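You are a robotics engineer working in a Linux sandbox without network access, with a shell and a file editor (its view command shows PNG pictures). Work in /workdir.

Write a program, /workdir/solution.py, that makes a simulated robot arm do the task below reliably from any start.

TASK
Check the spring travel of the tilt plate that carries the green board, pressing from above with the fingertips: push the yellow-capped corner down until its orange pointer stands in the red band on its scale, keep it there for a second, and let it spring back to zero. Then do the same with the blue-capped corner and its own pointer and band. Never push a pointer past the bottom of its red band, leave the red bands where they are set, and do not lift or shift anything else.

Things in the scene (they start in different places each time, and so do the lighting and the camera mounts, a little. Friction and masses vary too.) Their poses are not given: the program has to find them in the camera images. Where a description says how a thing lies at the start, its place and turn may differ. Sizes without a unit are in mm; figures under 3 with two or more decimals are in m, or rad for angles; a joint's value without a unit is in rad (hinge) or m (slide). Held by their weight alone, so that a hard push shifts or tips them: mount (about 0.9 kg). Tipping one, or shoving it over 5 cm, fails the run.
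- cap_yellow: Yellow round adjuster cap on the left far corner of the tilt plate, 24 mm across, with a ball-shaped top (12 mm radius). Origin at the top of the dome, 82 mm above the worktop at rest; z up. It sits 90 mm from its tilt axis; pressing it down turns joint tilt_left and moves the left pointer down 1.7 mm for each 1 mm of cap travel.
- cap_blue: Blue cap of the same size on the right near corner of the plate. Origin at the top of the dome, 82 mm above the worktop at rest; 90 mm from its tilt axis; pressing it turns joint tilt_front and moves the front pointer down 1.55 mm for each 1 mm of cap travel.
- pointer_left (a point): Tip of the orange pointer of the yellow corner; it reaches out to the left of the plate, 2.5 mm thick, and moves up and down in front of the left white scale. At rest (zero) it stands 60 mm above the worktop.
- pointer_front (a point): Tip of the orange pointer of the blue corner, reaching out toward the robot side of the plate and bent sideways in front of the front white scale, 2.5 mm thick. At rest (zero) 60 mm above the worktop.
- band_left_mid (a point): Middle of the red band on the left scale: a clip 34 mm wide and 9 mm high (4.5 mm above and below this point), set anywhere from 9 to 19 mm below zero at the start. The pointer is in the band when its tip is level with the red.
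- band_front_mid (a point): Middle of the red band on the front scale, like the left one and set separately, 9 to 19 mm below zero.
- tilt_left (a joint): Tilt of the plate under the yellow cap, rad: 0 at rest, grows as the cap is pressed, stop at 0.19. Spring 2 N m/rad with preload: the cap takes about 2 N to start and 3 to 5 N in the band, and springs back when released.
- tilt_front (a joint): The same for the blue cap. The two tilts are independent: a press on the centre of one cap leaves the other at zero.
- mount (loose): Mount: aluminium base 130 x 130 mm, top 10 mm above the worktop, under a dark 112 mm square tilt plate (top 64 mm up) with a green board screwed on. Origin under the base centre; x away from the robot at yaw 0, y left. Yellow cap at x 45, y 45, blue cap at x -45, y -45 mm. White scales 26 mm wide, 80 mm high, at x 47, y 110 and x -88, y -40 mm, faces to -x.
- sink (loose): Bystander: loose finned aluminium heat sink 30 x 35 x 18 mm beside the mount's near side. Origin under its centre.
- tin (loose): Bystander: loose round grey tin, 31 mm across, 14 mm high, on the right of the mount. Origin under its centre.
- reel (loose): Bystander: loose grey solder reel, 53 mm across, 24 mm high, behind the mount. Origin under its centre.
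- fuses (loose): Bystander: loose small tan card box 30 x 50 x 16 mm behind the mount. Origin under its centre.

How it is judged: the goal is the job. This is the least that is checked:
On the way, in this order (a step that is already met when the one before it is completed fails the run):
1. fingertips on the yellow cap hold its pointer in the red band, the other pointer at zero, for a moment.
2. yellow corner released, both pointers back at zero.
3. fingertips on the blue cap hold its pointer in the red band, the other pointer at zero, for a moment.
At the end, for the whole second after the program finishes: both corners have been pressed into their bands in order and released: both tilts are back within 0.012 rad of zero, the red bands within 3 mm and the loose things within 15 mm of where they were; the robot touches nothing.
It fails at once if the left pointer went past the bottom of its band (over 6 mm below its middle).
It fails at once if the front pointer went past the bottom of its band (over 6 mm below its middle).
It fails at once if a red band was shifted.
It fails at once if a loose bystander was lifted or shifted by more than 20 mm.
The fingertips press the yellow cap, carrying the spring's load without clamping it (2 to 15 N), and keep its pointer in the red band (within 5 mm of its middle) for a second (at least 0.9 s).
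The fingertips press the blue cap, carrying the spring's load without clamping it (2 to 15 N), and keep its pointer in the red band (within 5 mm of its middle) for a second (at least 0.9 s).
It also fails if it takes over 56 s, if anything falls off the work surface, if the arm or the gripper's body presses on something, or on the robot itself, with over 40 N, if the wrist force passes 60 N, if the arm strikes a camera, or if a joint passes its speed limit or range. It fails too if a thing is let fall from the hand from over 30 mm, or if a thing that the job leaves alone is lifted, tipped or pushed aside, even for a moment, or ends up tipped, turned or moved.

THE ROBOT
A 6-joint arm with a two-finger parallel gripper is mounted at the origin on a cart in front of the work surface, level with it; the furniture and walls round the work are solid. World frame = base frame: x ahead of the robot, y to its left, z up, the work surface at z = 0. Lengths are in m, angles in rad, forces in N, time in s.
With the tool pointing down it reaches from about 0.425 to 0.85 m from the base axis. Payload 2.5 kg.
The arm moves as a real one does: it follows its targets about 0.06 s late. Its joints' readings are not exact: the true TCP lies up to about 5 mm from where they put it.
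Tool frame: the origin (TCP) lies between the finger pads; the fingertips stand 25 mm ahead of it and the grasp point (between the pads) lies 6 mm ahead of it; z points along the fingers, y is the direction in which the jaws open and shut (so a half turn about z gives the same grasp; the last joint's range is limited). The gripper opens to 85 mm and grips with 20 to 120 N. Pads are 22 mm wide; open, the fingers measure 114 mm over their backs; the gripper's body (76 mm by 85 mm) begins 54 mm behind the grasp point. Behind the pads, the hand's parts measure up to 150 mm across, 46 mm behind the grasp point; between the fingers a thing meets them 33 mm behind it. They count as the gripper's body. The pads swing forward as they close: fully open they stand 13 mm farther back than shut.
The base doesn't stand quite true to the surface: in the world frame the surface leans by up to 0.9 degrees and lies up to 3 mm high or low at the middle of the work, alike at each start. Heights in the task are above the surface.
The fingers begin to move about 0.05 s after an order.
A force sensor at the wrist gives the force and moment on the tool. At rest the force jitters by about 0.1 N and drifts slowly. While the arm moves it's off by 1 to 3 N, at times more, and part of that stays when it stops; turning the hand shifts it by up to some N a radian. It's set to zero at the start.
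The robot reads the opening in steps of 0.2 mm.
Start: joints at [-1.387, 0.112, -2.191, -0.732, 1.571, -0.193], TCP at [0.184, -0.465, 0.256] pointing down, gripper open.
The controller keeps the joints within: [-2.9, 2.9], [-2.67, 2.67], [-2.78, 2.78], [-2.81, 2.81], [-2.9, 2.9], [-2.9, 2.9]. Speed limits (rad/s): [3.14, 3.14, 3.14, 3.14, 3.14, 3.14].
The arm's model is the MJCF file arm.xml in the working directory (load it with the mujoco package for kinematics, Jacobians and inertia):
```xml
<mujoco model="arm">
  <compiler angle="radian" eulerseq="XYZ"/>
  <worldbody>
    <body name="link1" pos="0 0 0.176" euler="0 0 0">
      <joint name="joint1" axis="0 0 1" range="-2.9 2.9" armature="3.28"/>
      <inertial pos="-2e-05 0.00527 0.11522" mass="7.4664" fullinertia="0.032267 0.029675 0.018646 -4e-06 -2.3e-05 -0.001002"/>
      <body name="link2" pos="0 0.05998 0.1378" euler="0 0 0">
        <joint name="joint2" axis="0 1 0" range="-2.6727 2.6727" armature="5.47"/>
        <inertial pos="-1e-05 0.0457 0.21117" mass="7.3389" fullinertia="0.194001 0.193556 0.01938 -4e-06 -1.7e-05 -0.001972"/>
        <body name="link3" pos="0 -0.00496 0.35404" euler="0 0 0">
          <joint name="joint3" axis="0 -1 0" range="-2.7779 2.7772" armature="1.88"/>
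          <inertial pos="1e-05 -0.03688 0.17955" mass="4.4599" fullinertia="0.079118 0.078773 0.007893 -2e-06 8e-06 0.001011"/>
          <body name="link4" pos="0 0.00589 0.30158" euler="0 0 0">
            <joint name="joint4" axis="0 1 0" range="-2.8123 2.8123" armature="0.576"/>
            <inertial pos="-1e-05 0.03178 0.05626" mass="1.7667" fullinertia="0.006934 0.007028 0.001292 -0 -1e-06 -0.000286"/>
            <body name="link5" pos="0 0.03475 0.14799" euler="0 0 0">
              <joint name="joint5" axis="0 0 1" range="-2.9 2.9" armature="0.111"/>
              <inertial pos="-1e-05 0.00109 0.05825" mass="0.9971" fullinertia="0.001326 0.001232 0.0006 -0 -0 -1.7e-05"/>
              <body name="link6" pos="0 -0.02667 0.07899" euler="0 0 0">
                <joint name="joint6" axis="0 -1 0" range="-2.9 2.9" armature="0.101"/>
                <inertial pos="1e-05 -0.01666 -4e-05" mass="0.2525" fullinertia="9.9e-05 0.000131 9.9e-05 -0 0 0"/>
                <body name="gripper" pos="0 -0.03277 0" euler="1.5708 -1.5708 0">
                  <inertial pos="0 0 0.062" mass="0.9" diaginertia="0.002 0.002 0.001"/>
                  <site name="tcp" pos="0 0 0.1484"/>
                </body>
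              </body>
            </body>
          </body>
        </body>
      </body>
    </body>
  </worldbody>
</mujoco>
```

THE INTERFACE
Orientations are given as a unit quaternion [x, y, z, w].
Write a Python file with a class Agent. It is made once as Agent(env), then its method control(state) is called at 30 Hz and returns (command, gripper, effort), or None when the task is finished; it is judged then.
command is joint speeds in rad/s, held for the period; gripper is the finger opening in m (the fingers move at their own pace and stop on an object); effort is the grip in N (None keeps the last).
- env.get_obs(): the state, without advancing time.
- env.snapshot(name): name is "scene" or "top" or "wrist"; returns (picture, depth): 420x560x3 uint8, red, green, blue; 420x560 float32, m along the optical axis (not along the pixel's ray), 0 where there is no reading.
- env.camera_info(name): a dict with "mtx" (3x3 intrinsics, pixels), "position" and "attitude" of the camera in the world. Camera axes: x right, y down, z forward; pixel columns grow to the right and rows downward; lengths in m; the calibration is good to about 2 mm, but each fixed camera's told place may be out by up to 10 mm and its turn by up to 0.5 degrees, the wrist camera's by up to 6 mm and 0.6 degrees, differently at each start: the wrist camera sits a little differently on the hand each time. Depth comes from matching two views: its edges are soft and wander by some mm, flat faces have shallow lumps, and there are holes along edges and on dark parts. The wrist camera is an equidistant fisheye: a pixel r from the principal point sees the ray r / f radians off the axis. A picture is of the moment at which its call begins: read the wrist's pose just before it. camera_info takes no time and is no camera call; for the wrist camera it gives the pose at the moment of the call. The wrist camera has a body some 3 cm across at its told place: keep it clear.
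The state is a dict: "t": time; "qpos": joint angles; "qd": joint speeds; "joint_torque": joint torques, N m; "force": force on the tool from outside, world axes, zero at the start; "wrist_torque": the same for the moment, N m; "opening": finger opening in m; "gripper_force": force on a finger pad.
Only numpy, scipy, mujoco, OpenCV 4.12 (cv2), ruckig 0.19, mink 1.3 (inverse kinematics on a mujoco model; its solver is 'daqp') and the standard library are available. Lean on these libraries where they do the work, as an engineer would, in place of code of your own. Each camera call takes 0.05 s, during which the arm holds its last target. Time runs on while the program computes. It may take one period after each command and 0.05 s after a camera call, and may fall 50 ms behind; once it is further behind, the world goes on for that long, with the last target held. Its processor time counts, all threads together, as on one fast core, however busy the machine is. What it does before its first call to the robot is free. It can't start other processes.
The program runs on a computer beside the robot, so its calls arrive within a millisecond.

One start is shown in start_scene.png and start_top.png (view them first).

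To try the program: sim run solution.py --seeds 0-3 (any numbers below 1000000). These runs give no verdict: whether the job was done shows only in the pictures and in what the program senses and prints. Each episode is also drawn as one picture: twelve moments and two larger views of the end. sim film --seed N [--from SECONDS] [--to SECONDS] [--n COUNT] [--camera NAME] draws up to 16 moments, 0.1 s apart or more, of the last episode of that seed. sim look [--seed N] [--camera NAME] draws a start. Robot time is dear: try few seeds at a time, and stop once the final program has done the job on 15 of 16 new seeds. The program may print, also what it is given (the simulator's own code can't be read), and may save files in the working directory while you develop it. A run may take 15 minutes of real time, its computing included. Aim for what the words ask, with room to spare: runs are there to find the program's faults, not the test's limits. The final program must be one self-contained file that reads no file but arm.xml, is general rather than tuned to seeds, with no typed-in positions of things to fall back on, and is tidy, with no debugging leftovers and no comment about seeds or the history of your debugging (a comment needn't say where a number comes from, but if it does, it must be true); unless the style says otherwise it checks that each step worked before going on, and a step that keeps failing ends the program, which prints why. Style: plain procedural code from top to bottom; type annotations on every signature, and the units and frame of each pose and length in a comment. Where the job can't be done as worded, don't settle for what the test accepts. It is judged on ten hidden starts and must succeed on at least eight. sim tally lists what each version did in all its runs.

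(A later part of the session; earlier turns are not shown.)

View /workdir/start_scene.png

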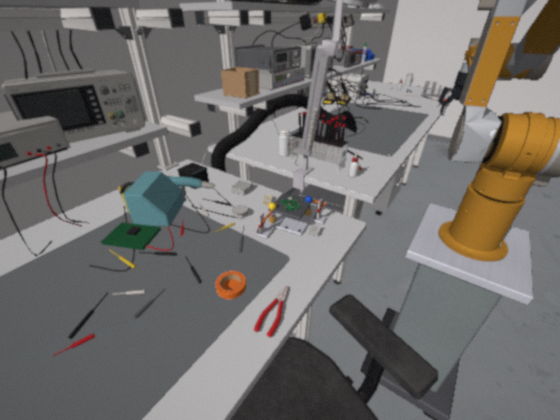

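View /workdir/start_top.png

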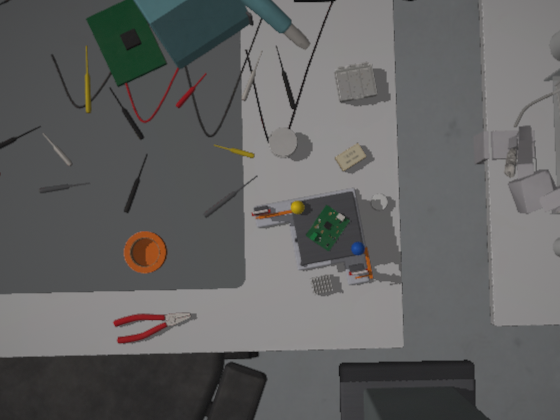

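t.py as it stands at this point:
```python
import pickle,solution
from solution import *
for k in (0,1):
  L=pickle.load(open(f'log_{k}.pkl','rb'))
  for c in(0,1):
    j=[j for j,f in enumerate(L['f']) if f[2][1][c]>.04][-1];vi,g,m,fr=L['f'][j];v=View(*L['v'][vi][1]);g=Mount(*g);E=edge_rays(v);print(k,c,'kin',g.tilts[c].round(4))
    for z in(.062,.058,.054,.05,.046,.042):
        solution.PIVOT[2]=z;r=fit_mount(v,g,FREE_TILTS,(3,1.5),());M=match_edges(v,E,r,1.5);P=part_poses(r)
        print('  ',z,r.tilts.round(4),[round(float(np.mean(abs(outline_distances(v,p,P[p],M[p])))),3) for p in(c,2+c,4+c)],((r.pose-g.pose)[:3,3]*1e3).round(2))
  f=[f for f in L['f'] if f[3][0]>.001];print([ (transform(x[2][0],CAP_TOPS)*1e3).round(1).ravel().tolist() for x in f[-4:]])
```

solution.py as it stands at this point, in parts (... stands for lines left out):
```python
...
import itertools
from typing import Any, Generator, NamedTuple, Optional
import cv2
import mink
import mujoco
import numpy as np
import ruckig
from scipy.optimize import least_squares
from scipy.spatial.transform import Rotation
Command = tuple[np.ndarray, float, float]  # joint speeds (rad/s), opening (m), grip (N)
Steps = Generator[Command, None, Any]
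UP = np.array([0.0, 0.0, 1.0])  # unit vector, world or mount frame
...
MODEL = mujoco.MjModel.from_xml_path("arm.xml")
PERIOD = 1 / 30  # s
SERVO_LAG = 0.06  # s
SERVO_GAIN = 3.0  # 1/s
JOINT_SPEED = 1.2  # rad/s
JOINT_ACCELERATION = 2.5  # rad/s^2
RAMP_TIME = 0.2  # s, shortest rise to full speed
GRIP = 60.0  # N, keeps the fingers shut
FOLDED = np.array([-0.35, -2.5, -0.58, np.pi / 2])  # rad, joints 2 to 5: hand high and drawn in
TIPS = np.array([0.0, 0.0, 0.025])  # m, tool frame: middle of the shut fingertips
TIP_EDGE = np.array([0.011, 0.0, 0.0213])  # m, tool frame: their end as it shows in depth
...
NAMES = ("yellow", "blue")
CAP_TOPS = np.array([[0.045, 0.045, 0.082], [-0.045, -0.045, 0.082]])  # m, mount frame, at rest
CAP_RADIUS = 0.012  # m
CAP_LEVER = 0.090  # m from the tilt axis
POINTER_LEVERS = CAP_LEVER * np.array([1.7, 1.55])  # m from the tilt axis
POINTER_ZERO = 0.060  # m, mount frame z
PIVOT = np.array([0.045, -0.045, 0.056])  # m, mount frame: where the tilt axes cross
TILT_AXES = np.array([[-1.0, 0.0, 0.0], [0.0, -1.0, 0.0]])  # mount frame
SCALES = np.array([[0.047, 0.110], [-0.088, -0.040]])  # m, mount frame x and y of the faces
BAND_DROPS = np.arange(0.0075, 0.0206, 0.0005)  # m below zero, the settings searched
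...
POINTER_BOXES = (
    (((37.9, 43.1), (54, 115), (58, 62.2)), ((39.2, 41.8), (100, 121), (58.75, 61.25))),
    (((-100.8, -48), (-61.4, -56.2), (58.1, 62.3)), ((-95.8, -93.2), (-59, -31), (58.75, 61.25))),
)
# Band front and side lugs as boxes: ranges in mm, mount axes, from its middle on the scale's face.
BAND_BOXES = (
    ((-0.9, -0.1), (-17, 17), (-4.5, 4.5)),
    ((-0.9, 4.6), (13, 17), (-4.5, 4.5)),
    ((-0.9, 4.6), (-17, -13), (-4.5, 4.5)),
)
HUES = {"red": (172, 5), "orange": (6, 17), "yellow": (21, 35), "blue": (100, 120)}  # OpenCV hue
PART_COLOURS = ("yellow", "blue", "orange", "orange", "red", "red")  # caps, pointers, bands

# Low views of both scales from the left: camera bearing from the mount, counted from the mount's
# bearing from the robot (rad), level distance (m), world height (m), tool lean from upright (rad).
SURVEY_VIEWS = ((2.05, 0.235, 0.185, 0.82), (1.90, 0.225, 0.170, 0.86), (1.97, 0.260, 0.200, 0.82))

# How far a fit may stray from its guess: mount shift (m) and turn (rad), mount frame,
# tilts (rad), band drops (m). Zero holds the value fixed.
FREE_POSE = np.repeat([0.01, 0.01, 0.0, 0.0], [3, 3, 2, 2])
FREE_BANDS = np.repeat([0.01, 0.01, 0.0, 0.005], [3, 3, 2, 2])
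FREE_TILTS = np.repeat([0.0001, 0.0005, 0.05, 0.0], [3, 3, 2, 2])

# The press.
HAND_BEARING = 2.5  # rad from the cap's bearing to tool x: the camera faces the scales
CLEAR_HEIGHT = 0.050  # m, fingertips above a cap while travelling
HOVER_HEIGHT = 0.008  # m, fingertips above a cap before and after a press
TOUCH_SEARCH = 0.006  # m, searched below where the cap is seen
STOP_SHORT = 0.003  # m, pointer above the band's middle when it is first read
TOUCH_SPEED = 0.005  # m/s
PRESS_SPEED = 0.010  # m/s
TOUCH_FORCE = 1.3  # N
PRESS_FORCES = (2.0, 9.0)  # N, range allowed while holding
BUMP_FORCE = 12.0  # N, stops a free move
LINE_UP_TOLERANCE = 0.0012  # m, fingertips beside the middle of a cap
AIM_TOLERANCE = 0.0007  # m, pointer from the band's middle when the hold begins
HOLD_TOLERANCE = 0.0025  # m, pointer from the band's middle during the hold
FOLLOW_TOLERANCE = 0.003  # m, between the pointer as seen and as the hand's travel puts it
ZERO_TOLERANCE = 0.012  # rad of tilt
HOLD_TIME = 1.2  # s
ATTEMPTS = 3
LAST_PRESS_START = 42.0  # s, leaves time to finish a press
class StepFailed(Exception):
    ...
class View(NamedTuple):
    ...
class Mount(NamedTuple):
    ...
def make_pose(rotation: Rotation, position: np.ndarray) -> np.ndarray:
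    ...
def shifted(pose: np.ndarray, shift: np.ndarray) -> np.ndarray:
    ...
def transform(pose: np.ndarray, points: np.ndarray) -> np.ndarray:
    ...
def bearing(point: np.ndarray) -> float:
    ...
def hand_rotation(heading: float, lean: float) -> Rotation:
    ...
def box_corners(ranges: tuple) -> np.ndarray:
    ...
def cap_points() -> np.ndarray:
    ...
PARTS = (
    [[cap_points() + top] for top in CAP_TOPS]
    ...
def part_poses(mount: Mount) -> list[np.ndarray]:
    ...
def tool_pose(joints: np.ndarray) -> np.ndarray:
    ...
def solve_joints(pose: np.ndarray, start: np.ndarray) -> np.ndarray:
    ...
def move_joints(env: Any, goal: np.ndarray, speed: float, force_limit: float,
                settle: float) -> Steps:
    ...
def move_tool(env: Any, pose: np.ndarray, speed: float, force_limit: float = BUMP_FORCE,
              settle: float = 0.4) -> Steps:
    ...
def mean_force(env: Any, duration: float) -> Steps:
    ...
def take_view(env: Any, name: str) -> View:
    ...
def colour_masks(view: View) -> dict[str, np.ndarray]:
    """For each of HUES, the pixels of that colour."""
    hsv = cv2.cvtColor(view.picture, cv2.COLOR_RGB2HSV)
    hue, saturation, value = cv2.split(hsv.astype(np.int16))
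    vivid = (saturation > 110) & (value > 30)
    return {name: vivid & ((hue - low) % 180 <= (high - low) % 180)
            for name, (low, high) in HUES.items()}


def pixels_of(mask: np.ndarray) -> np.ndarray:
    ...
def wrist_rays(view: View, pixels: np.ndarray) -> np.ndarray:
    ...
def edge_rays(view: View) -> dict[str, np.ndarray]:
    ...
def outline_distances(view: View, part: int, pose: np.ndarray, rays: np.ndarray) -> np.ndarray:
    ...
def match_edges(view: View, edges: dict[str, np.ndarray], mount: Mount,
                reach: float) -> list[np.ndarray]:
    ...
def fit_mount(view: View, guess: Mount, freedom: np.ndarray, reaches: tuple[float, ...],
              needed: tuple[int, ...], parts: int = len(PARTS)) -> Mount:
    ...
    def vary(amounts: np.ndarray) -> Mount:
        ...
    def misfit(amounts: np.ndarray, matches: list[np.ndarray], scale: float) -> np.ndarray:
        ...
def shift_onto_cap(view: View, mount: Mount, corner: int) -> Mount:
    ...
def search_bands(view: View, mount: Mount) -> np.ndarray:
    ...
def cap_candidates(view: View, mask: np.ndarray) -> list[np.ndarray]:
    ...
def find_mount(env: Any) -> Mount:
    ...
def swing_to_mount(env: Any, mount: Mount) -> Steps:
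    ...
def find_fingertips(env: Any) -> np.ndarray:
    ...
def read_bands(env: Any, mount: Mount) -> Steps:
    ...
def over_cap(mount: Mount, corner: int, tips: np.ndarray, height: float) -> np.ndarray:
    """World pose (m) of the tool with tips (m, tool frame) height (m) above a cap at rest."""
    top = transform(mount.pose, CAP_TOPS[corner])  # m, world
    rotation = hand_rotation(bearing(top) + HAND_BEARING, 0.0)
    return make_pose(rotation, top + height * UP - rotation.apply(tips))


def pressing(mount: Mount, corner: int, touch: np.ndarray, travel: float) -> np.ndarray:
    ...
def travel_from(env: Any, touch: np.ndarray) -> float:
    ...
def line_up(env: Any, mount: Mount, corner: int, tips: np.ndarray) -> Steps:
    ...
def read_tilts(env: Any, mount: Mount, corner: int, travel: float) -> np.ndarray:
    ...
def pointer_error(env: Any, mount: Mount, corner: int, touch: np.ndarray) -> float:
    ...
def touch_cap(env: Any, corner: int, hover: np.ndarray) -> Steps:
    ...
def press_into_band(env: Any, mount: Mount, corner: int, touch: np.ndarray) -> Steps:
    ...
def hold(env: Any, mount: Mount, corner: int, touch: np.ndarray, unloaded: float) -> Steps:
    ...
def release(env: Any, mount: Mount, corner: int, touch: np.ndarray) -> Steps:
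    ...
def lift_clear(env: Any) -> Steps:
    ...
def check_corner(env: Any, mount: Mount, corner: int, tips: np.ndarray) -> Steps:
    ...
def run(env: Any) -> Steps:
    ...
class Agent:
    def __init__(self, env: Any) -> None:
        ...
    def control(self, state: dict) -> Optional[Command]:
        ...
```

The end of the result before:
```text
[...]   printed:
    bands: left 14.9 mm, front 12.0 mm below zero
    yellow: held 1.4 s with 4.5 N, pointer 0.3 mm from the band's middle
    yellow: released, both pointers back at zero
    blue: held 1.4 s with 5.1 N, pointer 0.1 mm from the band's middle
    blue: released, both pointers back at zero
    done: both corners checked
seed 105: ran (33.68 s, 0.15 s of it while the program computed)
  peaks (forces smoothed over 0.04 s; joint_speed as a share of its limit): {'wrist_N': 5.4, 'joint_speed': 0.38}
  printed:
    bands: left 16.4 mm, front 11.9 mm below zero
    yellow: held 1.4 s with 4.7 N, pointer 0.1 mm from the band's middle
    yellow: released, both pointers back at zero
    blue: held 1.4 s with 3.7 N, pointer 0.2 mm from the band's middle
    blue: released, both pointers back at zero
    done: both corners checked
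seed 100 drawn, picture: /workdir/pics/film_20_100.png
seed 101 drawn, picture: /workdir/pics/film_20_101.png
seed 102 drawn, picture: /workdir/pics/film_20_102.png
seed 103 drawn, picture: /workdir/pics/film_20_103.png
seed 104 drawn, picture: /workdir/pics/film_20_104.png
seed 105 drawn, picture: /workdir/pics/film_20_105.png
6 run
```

```bash
cd /workdir; cat solution.py tail.txt > dev.py; sim run dev.py --seeds 100 | tail -32;  sim run dev.py --seeds 103 | tail -6
cat > t.py <<'E'
import pickle
from solution import *
o=[]
for k,ids in((5,(2,4,-4)),(6,(2,3,4))):
  L=pickle.load(open(f'log_{k}.pkl','rb'));r=[]
  for i in ids:
    v=View(*L['v'][i][1]);M=colour_masks(v)
    r.append(np.vstack([v.picture[:330],(np.dstack([M['red']|M['yellow'],M['orange']|M['yellow'],M['blue']]).astype(np.uint8)*255)[:330]]))
  o.append(np.hstack(r))
cv2.imwrite('a.png',np.vstack(o)[...,::-1])
E
python t.py
```

View /workdir/a.png

```text
seed 100: ran (35.42 s, 0.17 s of it while the program computed)
  peaks (forces smoothed over 0.04 s; joint_speed as a share of its limit): {'wrist_N': 5.94, 'joint_speed': 0.38}
  printed:
     tips [-1.6 -0.7 21.7]
    bands: left 19.7 mm, front 19.5 mm below zero
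      t 14.8 vis -4.15 kin -2.86 other 0.0015 touchgap 1.01 [0.6 2.3]
      t 15.9 vis -0.49 kin +1.17 other 0.0022 touchgap 1.01 [0.8 2.6]
      t 16.3 vis -0.44 kin +1.18 other 0.0021 touchgap 1.01 [0.8 2.6]
      t 16.6 vis -0.48 kin +1.19 other 0.0023 touchgap 1.01 [0.8 2.6]
      t 17.0 vis -0.50 kin +1.16 other 0.0024 touchgap 1.01 [0.9 2.6]
      t 17.4 vis -0.43 kin +1.19 other 0.0022 touchgap 1.01 [0.8 2.6]
    yellow: held 1.4 s with 5.1 N, pointer 0.4 mm from the band's middle
    yellow: released, both pointers back at zero
      t 27.8 vis -5.07 kin -3.02 other 0.0031 touchgap 3.13 [-1.9  0.4]
      t 29.0 vis -0.63 kin +1.87 other 0.0021 touchgap 3.13 [-2.3  0.6]
      t 29.4 vis -0.44 kin +1.87 other 0.0019 touchgap 3.13 [-2.3  0.6]
      t 29.7 vis -0.72 kin +1.87 other 0.0017 touchgap 3.13 [-2.3  0.6]
      t 30.1 vis -0.99 kin +1.88 other 0.0018 touchgap 3.13 [-2.3  0.6]
      t 30.4 vis -0.76 kin +1.87 other 0.0016 touchgap 3.13 [-2.3  0.6]
    blue: held 1.4 s with 5.6 N, pointer 0.8 mm from the band's middle
    blue: released, both pointers back at zero
    done: both corners checked
     log 5
seed 100 drawn, picture: /workdir/pics/film_21_100.png
1 run
  printed:
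     tips [-0.7  2.5 23.2]
    stopped: could not read the bands: the wrist camera cannot make out a red part
     log 6
seed 103 drawn, picture: /workdir/pics/film_22_103.png
1 run
```

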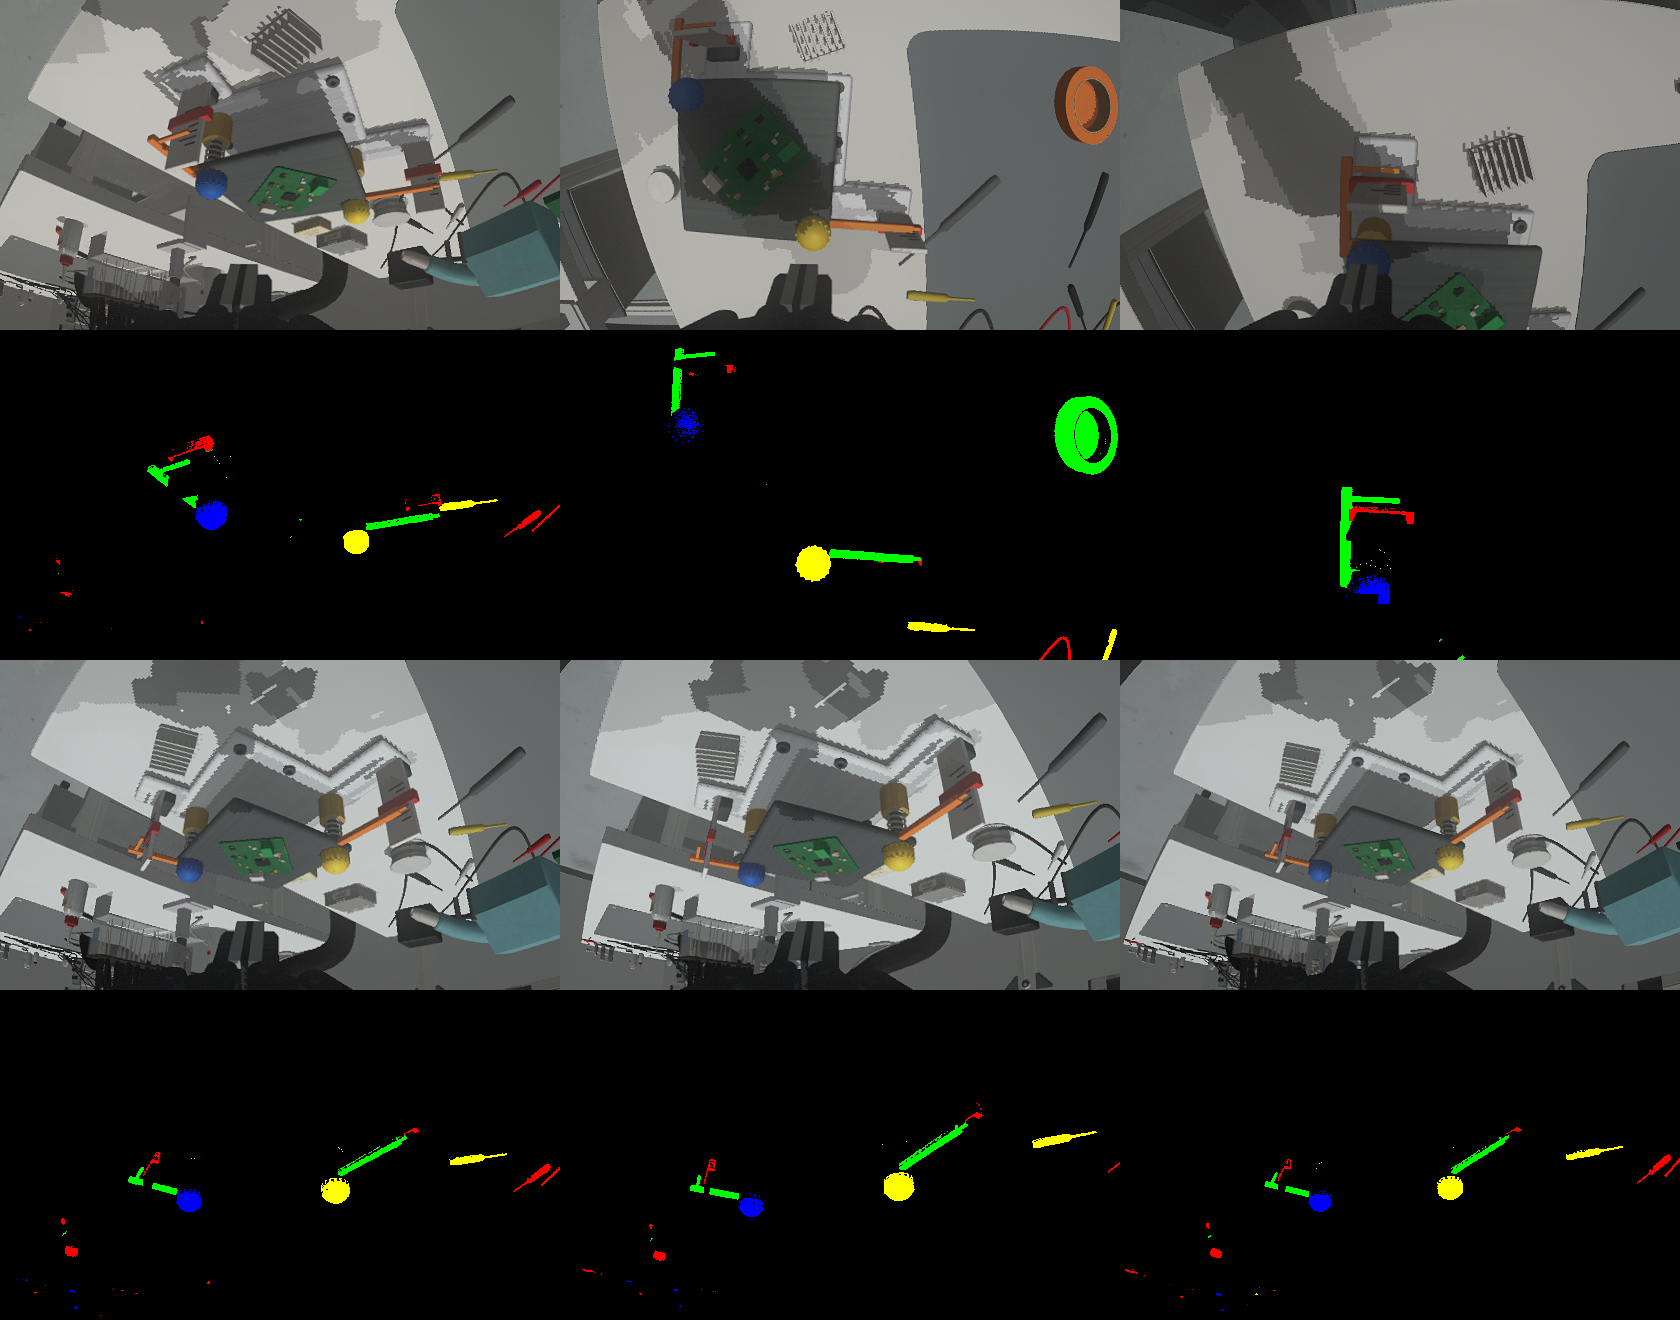

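```bash
cd /workdir; cat > t.py <<'E'
import pickle
from solution import *
np.set_printoptions(linewidth=200)
for k in range(7):
  L=pickle.load(open(f'log_{k}.pkl','rb'));D={}
  for s,v in L['v'][2:8]:
    v=View(*v);hsv=cv2.cvtColor(v.picture,cv2.COLOR_RGB2HSV).astype(int);c=np.ptp(v.picture,axis=2).astype(int);H=hsv[...,0]
    X=np.dstack([(H+20)%180-20,hsv[...,1],c]);M=colour_masks(v)
    near=(v.depth>0)&(v.depth<.36)
    for n,(lo,hi) in HUES.items():
        m=((H-lo)%180<=(hi-lo)%180)&(hsv[...,1]>55)&(c>14)&near&(cv2.dilate(M[n].astype(np.uint8),np.ones((13,13)))>0)
        m=cv2.erode(m.astype(np.uint8),np.ones((3,3)))>0;D.setdefault(n,[]).append(X[m])
    col=cv2.dilate(((hsv[...,1]>60)&(c>22)).astype(np.uint8),np.ones((5,5)))>0
    D.setdefault('bgL',[]).append(X[near&~col&(hsv[...,2]>110)]);D.setdefault('bgD',[]).append(X[near&~col&(hsv[...,2]<=110)&(hsv[...,2]>35)])
  print(k)
  for n,x in D.items():
    x=np.vstack(x);print('  ',n,'H',np.percentile(x[:,0],[1,50,99]),'S',np.percentile(x[:,1],[1,50,99.5]),'C',np.percentile(x[:,2],[1,50,99.5]))
E
python t.py
```

```text
0
   red H [-2.  0.  2.] S [174. 190. 206.] C [ 54.     86.    165.885]
   orange H [10. 11. 16.] S [ 91. 189. 203.] C [ 27. 142. 182.]
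   yellow H [23. 24. 25.] S [161. 173. 184.] C [ 62.  73. 148.]
   blue H [108. 109. 110.] S [158. 182. 194.] C [ 43.  90. 119.]
   bgL H [26. 45. 84.] S [ 4.  6. 16.] C [ 2.  4. 11.]
   bgD H [  0.  60. 135.] S [ 0.  8. 67.] C [ 0.  2. 18.]
1
   red H [-2.  0.  2.] S [107. 181. 208.] C [ 34.  67. 146.]
   orange H [ 9. 12. 16.] S [ 86. 173. 207.] C [ 21.  96. 151.]
   yellow H [22. 24. 25.] S [135.97 156.   171.  ] C [ 45.  74. 126.]
   blue H [107. 109. 111.] S [151. 183. 203.] C [ 35.     62.    116.965]
   bgL H [-10.  60. 120.] S [ 0.  3. 16.] C [0. 2. 8.]
   bgD H [ -7.  99. 135.] S [ 0. 14. 77.] C [ 0.  5. 19.]
2
   red H [-3.  0.  2.] S [167. 192. 214.] C [ 37.  65. 124.]
   orange H [10. 11. 15.] S [101. 193. 208.] C [ 34. 130. 161.]
   yellow H [23. 24. 25.] S [162. 177. 189.] C [ 50.     94.    147.145]
   blue H [109. 110. 111.] S [156. 188. 203.] C [ 47.  90. 118.]
   bgL H [18. 30. 90.] S [ 2.  5. 17.] C [ 1.  3. 10.]
   bgD H [  0.  80. 120.] S [ 0.  8. 77.] C [ 0.  3. 16.]
3
   red H [-1.  0.  3.] S [115. 171. 204.] C [ 42.  74. 148.]
   orange H [ 9. 10. 17.] S [ 94. 156. 201.] C [ 29.  69. 158.]
   yellow H [22. 23. 24.] S [129. 166. 183.] C [ 53.  79. 146.]
   blue H [108. 109. 110.] S [159. 182. 195.] C [ 42.  80. 116.]
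   bgL H [15. 19. 36.] S [ 9. 17. 29.] C [ 4. 11. 19.]
   bgD H [  0.  30. 120.] S [ 3. 10. 30.] C [ 1.  4. 11.]
4
   red H [-2.  0.  2.] S [171. 190. 211.] C [ 52.    67.   138.21]
   orange H [10. 12. 16.] S [ 84. 189. 207.] C [ 21.  79. 158.]
   yellow H [24. 25. 26.] S [159. 172. 183.] C [ 57.97  68.   128.  ]
   blue H [108. 109. 111.] S [165. 182. 203.] C [ 45.  53. 106.]
   bgL H [ 15.  90. 105.] S [1. 3. 9.] C [1. 2. 6.]
   bgD H [  0.  90. 120.] S [ 0. 11. 35.] C [0. 4. 7.]
5
   red H [-1.  1.  4.] S [ 89.  123.5 184. ] C [ 25.  40. 139.]
   orange H [ 9. 11. 16.] S [ 91. 160. 189.] C [ 22.  75. 153.]
   yellow H [22. 24. 26.] S [116. 147. 169.] C [ 38.46  62.   136.  ]
   blue H [109. 111. 113.] S [ 94. 110. 173.] C [ 22.  32. 111.]
   bgL H [-15.  26. 150.] S [ 1. 10. 17.] C [ 1.  7. 13.]
   bgD H [  0.  66. 150.] S [  0.  10. 107.] C [ 0.  3. 20.]
6
   red H [-2.  1.  3.] S [ 68.   93.  190.2] C [ 22.   32.  128.2]
   orange H [ 9. 11. 13.] S [ 92.11 160.   177.  ] C [ 34. 109. 147.]
   yellow H [23. 24. 29.] S [105. 145. 168.] C [ 38.  81. 133.]
   blue H [110. 111. 113.] S [ 93.    138.    169.445] C [ 27.  58. 114.]
   bgL H [53. 84. 96.] S [ 4.  7. 11.] C [3. 5. 7.]
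   bgD H [ 10.  90. 120.] S [ 3. 10. 42.] C [1. 4. 8.]
```

```bash
cd /workdir; python - <<'E'
s=open('solution.py').read()
def r(a,b):
    global s
    assert s.count(a)==1,a
    s=s.replace(a,b)
r('''HUES = {"red": (172, 5), "orange": (6, 17), "yellow": (21, 35), "blue": (100, 120)}  # OpenCV hue
''','''# OpenCV hue range and least saturation of each colour; shaded faces look pale under glare.
COLOURS = {"red": (172, 5, 42), "orange": (6, 17, 58), "yellow": (21, 35, 65),
           "blue": (102, 118, 62)}
LEAST_CHROMA = 13  # levels between the strongest and the weakest of red, green and blue
''')
r("For each of HUES,","For each of COLOURS,")
r('''    vivid = (saturation > 110) & (value > 30)
    return {name: vivid & ((hue - low) % 180 <= (high - low) % 180)
            for name, (low, high) in HUES.items()}''','''    vivid = saturation * value > 255 * LEAST_CHROMA
    return {name: vivid & (saturation > least) & ((hue - low) % 180 <= (high - low) % 180)
            for name, (low, high, least) in COLOURS.items()}''')
r("cv2.split(hsv.astype(np.int16))","cv2.split(hsv.astype(np.int32))")
r("HAND_BEARING = 2.5  # rad from the cap's bearing to tool x: the camera faces the scales",
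"HAND_HEADINGS = (np.pi, 2.4)  # rad, tool x in the mount frame: each pointer is seen from its side\nMOST_HAND_TURN = 2.5  # rad from the cap's bearing to tool x: keeps joint 6 in its range")
r("    rotation = hand_rotation(bearing(top) + HAND_BEARING, 0.0)\n","""    heading = min(bearing(mount.pose[:3, 0]) + HAND_HEADINGS[corner],
                  bearing(top) + MOST_HAND_TURN)  # rad, world
    rotation = hand_rotation(heading, 0.0)
""")
open('solution.py','w').write(s)
E
cat > off2.py <<'E'
import pickle,sys,solution
from solution import *
def deg(v,g,h):
    if g==1 and h==0:return v
    return v._replace(picture=np.clip(v.picture*g+h+np.random.randn(*v.picture.shape)*.7,0,255).astype(np.uint8))
o=[]
for k in map(int,sys.argv[1:]):
  L=pickle.load(open(f'log_{k}.pkl','rb'));V=[View(*x[1]) for x in L['v']];solution.take_view=lambda e,n:V[0];m0=find_mount(None);print(k,'yaw',round(bearing(m0.pose[:3,0]),2),m0.pose[:2,3].round(3))
  for g,h in((1,0),(.85,25),(.6,0)):
    out=[]
    for i in((2,3,4) if k==6 else (2,3)):
        v=deg(V[i],g,h)
        try:
            s=fit_mount(v,shift_onto_cap(v,m0,1),FREE_POSE,(10,3),(0,1,2,3),4);s=fit_mount(v,s._replace(bands=search_bands(v,s)),FREE_BANDS,(3,1.5),(0,1,2,3,4,5))
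            out+=[(s.bands*1e3).round(2),[len(x) for x in match_edges(v,edge_rays(v),s,.8)][4:]]
        except StepFailed as e:out+=[str(e)]
    for c in(0,1):
        J=[j for j,f in enumerate(L['f']) if f[2][1][c]>.04]
        if not J or k<2:continue
        hv=[f for f in L['f'][:J[0]] if f[3][0]>.001][-1];f=L['f'][J[-1]]
        try:
            m=fit_mount(deg(V[hv[0]],g,h),Mount(*hv[1])._replace(bands=s.bands),FREE_POSE,(4,1.5),(c,2+c));r=fit_mount(deg(V[f[0]],g,h),m._replace(tilts=f[1][1]),FREE_TILTS,(3,1.5),(2+c,))
            out+=['vis-kin %.2f oth %.4f'%((r.tilts[c]-f[1][1][c])*POINTER_LEVERS[c]*1e3,r.tilts[1-c])]
        except StepFailed as e:out+=[str(e)]
    print('   ',g,h,*out)
  if k in(3,5,6):
    r=[]
    for i in (2,3,-1 if k==6 else -4):
        M=colour_masks(V[i]);r.append((np.dstack([M['red']|M['yellow'],M['orange']|M['yellow'],M['blue']]).astype(np.uint8)*255)[:330])
    o.append(np.hstack(r))
if o:cv2.imwrite('a.png',np.vstack(o)[...,::-1])
E
OMP_NUM_THREADS=1 python off2.py 0 1 2 3 4 5 6
```

View /workdir/a.png

```text
0 yaw 0.13 [0.523 0.222]
    1 0 [ 9.35 18.92] [80, 91] [ 9.3  18.82] [87, 65]
    0.85 25 [ 9.34 18.97] [81, 83] [ 9.18 18.97] [79, 75]
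    0.6 0 [ 9.33 19.14] [77, 77] [ 9.16 18.97] [78, 63]
1 yaw -0.19 [0.509 0.244]
    1 0 [12.32 13.46] [81, 85] [12.29 13.43] [97, 92]
    0.85 25 [12.23 13.46] [81, 89] [12.23 13.4 ] [99, 101]
    0.6 0 [12.12 13.48] [76, 81] [12.24 13.4 ] [97, 101]
2 yaw -0.19 [0.528 0.24 ]
    1 0 [12.65 14.28] [85, 106] [12.76 14.17] [106, 99] vis-kin -0.63 oth -0.0003 vis-kin -0.90 oth 0.0004
    0.85 25 [12.66 14.25] [92, 98] [12.75 14.2 ] [105, 96] vis-kin -0.69 oth 0.0001 vis-kin -0.81 oth 0.0005
    0.6 0 [12.6  14.35] [75, 102] [12.67 14.24] [100, 95] vis-kin -0.74 oth -0.0002 vis-kin -0.93 oth 0.0011
3 yaw 0.36 [0.478 0.226]
    1 0 [16.43 12.17] [69, 32] [16.36 12.14] [80, 67] vis-kin -1.77 oth 0.0014 vis-kin -0.71 oth -0.0008
    0.85 25 [16.63 12.25] [102, 45] [16.57 12.09] [130, 74] vis-kin -1.42 oth 0.0008 vis-kin -0.86 oth -0.0003
    0.6 0 [16.35 12.28] [74, 35] [16.25 12.15] [65, 76] vis-kin -1.72 oth 0.0007 vis-kin -0.68 oth -0.0010
4 yaw -0.25 [0.484 0.25 ]
    1 0 [ 9.85 10.42] [68, 78] [ 9.77 10.29] [79, 112] vis-kin -0.39 oth 0.0008 vis-kin -0.67 oth 0.0008
    0.85 25 [ 9.76 10.48] [70, 79] [ 9.63 10.34] [80, 111] vis-kin -0.54 oth 0.0006 vis-kin -0.90 oth 0.0005
    0.6 0 [ 9.65 10.35] [69, 79] [ 9.6  10.28] [76, 109] vis-kin -0.51 oth 0.0007 vis-kin -0.91 oth 0.0006
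5 yaw -0.22 [0.488 0.24 ]
    1 0 [19.05 18.82] [100, 108] [19.2  18.84] [112, 124] vis-kin -1.47 oth 0.0015 the wrist camera cannot make out a blue part
    0.85 25 [19.17 19.02] [113, 121] [19.25 19.05] [121, 121] vis-kin -1.48 oth 0.0017 vis-kin -1.56 oth 0.0010
    0.6 0 [19.07 18.82] [70, 103] [19.13 18.82] [95, 113] vis-kin -1.44 oth 0.0011 vis-kin -1.99 oth 0.0009
6 yaw 0.31 [0.491 0.232]
    1 0 [11.15  9.57] [100, 67] [11.08  9.55] [112, 63] [11.12  9.69] [94, 56]
    0.85 25 [11.08  9.63] [96, 69] [11.1   9.59] [113, 64] [10.95  9.7 ] [94, 56]
    0.6 0 [10.98  9.64] [88, 67] [10.94  9.49] [105, 60] [10.79  9.62] [81, 58]
```

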